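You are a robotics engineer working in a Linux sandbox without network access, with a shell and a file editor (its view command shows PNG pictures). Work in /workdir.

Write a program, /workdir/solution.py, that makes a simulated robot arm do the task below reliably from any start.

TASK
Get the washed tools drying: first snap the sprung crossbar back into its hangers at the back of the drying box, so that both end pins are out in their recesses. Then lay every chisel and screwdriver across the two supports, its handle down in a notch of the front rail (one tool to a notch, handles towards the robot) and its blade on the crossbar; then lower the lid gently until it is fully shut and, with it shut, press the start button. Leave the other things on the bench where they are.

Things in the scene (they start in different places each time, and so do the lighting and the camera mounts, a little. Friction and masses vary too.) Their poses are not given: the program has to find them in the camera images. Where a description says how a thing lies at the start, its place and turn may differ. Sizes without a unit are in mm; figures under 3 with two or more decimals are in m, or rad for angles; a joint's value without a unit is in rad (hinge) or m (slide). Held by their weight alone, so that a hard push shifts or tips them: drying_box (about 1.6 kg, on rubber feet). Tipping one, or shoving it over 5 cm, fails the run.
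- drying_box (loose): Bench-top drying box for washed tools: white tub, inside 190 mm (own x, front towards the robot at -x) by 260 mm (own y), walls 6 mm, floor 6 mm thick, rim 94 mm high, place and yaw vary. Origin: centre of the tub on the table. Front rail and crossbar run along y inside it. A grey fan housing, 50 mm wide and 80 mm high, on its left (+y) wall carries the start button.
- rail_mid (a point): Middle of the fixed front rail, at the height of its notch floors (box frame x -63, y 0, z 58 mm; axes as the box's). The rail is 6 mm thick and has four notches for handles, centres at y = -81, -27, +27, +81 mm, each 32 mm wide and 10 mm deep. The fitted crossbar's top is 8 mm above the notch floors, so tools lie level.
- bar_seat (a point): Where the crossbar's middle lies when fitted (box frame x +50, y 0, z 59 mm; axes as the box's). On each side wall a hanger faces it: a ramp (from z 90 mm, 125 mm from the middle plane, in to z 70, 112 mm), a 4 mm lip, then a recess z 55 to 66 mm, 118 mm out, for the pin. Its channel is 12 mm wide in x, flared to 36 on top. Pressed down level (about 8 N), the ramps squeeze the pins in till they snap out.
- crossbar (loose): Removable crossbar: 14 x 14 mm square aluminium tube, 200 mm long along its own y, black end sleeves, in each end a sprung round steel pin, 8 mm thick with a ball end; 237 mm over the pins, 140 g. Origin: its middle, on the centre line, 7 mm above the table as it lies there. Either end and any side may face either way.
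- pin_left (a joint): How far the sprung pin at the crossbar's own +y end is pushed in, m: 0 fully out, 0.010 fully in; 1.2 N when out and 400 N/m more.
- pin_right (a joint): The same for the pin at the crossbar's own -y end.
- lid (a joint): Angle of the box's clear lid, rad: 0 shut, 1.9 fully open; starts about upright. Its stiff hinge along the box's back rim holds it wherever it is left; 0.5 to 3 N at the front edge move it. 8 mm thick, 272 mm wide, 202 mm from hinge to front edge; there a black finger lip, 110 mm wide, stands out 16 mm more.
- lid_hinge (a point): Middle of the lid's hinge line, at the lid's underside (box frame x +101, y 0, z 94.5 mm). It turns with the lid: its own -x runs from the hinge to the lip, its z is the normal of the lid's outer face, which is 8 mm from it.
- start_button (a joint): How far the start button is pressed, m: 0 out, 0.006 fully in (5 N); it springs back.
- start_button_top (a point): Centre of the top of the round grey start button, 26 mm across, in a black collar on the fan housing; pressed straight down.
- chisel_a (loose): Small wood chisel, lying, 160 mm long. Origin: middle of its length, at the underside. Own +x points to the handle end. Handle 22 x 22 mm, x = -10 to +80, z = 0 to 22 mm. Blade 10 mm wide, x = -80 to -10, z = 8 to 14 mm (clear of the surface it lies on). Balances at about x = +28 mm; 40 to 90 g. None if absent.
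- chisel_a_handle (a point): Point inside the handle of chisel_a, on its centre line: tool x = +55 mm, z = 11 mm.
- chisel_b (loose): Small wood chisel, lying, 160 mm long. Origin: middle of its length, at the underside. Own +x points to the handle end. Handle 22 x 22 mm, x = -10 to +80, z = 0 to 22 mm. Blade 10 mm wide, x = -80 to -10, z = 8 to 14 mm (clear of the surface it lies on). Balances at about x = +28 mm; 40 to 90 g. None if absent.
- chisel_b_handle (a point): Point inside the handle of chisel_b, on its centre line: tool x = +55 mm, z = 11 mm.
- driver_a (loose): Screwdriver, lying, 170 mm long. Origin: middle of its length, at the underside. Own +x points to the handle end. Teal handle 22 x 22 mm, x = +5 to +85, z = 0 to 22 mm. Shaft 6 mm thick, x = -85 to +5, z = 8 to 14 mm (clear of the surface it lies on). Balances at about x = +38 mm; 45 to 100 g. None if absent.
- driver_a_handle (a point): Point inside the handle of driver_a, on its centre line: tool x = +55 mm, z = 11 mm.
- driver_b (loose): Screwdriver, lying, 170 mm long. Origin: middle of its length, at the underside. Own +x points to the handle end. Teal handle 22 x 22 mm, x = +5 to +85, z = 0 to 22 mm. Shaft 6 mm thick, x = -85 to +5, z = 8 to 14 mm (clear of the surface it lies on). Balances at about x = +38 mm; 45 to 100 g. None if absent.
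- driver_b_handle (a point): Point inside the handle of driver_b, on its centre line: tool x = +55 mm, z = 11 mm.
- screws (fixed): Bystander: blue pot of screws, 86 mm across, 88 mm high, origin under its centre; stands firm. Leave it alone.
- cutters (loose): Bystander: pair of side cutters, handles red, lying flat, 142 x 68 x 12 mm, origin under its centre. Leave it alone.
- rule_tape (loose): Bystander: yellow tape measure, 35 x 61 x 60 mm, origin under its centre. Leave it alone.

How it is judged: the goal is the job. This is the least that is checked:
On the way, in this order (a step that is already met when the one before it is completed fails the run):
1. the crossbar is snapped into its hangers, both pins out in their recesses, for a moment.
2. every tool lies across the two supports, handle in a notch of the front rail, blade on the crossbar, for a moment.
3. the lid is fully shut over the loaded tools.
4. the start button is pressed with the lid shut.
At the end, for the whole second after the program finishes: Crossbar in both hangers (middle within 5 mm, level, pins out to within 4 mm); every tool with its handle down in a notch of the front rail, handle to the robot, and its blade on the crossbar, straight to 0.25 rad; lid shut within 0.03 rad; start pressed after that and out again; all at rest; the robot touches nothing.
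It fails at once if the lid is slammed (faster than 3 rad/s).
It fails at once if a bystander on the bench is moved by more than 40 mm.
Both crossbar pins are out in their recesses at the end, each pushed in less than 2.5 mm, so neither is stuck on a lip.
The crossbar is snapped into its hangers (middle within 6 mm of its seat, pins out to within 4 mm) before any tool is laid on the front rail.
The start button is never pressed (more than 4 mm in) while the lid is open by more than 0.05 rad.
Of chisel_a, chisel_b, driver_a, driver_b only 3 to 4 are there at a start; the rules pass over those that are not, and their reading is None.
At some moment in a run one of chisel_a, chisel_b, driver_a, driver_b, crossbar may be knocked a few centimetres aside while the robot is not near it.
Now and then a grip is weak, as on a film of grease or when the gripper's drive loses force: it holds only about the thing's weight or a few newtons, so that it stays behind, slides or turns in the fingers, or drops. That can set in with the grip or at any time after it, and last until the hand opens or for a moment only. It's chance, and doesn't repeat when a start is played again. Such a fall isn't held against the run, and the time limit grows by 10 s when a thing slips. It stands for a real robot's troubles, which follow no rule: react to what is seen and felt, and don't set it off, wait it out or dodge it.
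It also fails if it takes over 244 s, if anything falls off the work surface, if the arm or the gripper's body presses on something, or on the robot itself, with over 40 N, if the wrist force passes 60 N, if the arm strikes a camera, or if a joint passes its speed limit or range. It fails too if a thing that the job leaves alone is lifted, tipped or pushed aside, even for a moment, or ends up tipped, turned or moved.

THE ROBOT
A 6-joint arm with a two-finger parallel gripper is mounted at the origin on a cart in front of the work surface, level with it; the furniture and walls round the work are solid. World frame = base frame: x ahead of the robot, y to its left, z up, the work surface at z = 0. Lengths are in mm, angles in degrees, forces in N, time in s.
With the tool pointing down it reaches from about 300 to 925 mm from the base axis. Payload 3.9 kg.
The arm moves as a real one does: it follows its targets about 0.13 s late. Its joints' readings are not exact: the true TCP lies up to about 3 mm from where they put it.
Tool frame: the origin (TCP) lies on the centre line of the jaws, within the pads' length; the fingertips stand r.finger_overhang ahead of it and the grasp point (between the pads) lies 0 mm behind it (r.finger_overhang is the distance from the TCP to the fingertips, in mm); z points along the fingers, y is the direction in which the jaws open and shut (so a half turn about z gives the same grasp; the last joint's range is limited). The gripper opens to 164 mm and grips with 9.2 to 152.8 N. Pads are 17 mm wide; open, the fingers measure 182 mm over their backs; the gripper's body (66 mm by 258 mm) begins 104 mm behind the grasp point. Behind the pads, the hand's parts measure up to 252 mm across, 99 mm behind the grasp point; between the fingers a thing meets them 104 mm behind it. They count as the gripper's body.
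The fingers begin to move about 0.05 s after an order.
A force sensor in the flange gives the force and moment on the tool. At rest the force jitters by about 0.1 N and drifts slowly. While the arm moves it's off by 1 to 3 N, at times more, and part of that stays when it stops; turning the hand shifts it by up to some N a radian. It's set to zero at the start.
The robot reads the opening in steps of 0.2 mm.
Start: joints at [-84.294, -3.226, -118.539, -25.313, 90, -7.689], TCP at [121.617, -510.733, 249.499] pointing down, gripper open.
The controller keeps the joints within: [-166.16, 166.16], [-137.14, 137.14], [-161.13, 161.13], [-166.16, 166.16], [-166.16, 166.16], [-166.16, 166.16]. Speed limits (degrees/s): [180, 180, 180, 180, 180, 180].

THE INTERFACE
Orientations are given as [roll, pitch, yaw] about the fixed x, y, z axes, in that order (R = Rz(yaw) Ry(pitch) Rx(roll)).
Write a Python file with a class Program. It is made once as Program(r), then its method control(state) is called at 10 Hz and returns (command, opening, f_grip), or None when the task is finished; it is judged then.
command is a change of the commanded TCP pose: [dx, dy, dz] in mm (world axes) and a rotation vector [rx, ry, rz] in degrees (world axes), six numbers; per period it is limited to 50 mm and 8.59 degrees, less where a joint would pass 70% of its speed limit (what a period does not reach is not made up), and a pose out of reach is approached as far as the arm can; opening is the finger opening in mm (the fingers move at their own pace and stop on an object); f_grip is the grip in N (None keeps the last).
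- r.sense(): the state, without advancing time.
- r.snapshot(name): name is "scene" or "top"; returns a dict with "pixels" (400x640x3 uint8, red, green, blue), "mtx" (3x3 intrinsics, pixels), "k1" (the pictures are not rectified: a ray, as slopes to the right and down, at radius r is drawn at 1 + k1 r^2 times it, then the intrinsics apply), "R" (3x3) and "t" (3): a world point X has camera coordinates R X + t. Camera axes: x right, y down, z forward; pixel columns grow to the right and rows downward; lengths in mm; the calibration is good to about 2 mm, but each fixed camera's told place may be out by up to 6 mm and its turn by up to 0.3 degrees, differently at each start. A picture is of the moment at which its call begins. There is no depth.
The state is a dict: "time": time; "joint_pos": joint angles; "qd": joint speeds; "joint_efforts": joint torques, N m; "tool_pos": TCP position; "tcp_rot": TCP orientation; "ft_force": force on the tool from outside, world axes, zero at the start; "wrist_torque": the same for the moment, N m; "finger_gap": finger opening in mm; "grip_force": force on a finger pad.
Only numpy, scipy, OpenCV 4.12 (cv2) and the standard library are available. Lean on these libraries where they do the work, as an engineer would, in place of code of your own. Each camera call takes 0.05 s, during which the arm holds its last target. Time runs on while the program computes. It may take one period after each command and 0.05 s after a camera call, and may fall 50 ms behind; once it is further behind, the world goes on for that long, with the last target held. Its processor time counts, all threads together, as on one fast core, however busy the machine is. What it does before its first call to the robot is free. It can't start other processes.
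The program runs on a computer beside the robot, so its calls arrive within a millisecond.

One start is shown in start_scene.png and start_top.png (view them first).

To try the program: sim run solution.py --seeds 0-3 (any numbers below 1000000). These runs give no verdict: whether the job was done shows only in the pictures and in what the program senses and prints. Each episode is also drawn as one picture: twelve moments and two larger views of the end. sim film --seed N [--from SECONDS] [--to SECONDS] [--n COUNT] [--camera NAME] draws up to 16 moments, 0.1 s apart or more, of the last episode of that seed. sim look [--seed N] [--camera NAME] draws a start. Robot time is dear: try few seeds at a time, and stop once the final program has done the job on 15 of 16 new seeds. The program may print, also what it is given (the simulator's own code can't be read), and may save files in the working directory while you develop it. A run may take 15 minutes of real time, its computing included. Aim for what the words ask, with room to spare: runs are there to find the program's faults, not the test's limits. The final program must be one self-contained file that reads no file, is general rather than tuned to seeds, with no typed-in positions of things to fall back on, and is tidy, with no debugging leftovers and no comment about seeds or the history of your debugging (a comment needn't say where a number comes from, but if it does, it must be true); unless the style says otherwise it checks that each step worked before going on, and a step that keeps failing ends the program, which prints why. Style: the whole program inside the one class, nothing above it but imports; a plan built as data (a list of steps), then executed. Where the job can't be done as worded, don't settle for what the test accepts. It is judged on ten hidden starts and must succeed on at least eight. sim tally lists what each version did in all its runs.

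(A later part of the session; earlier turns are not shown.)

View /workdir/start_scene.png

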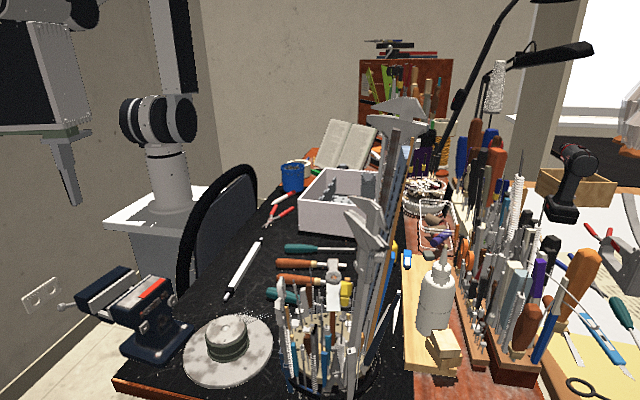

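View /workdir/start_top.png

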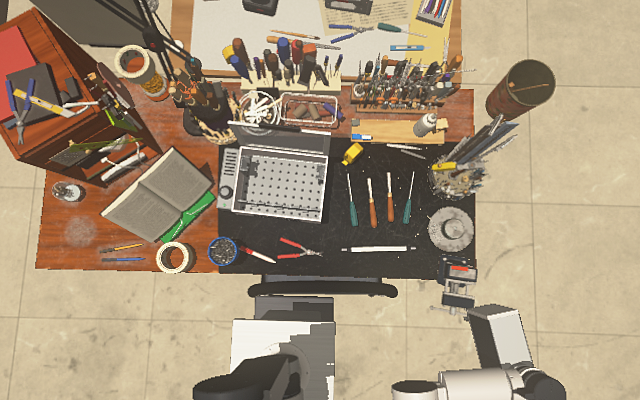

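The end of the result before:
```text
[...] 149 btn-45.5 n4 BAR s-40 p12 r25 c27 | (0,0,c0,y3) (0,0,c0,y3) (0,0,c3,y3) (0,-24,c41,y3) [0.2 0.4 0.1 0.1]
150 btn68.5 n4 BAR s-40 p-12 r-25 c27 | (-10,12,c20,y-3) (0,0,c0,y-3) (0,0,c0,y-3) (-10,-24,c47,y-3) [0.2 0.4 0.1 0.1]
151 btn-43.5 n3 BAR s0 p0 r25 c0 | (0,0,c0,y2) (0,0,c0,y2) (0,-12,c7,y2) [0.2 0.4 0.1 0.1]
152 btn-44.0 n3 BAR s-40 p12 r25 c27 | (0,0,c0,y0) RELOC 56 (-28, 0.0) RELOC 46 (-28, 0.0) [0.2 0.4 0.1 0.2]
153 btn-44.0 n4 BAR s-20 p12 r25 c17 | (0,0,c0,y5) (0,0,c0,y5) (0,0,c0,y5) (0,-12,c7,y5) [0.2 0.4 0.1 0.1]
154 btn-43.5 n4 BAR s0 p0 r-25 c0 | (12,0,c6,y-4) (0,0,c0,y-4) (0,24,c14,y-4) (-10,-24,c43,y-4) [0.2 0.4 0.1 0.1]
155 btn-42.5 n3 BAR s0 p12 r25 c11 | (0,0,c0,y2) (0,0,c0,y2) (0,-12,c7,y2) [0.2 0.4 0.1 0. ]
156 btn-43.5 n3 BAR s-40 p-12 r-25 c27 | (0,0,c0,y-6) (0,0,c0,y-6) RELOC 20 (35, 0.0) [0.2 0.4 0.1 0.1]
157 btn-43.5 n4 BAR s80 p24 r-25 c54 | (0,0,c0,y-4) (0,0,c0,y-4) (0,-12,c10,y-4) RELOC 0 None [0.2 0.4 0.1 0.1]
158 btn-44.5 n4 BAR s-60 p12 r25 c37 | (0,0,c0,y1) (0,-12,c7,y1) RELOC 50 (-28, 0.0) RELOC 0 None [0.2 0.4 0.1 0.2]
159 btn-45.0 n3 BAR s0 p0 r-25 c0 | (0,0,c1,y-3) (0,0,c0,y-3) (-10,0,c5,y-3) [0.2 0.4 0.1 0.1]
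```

View /workdir/o0.png

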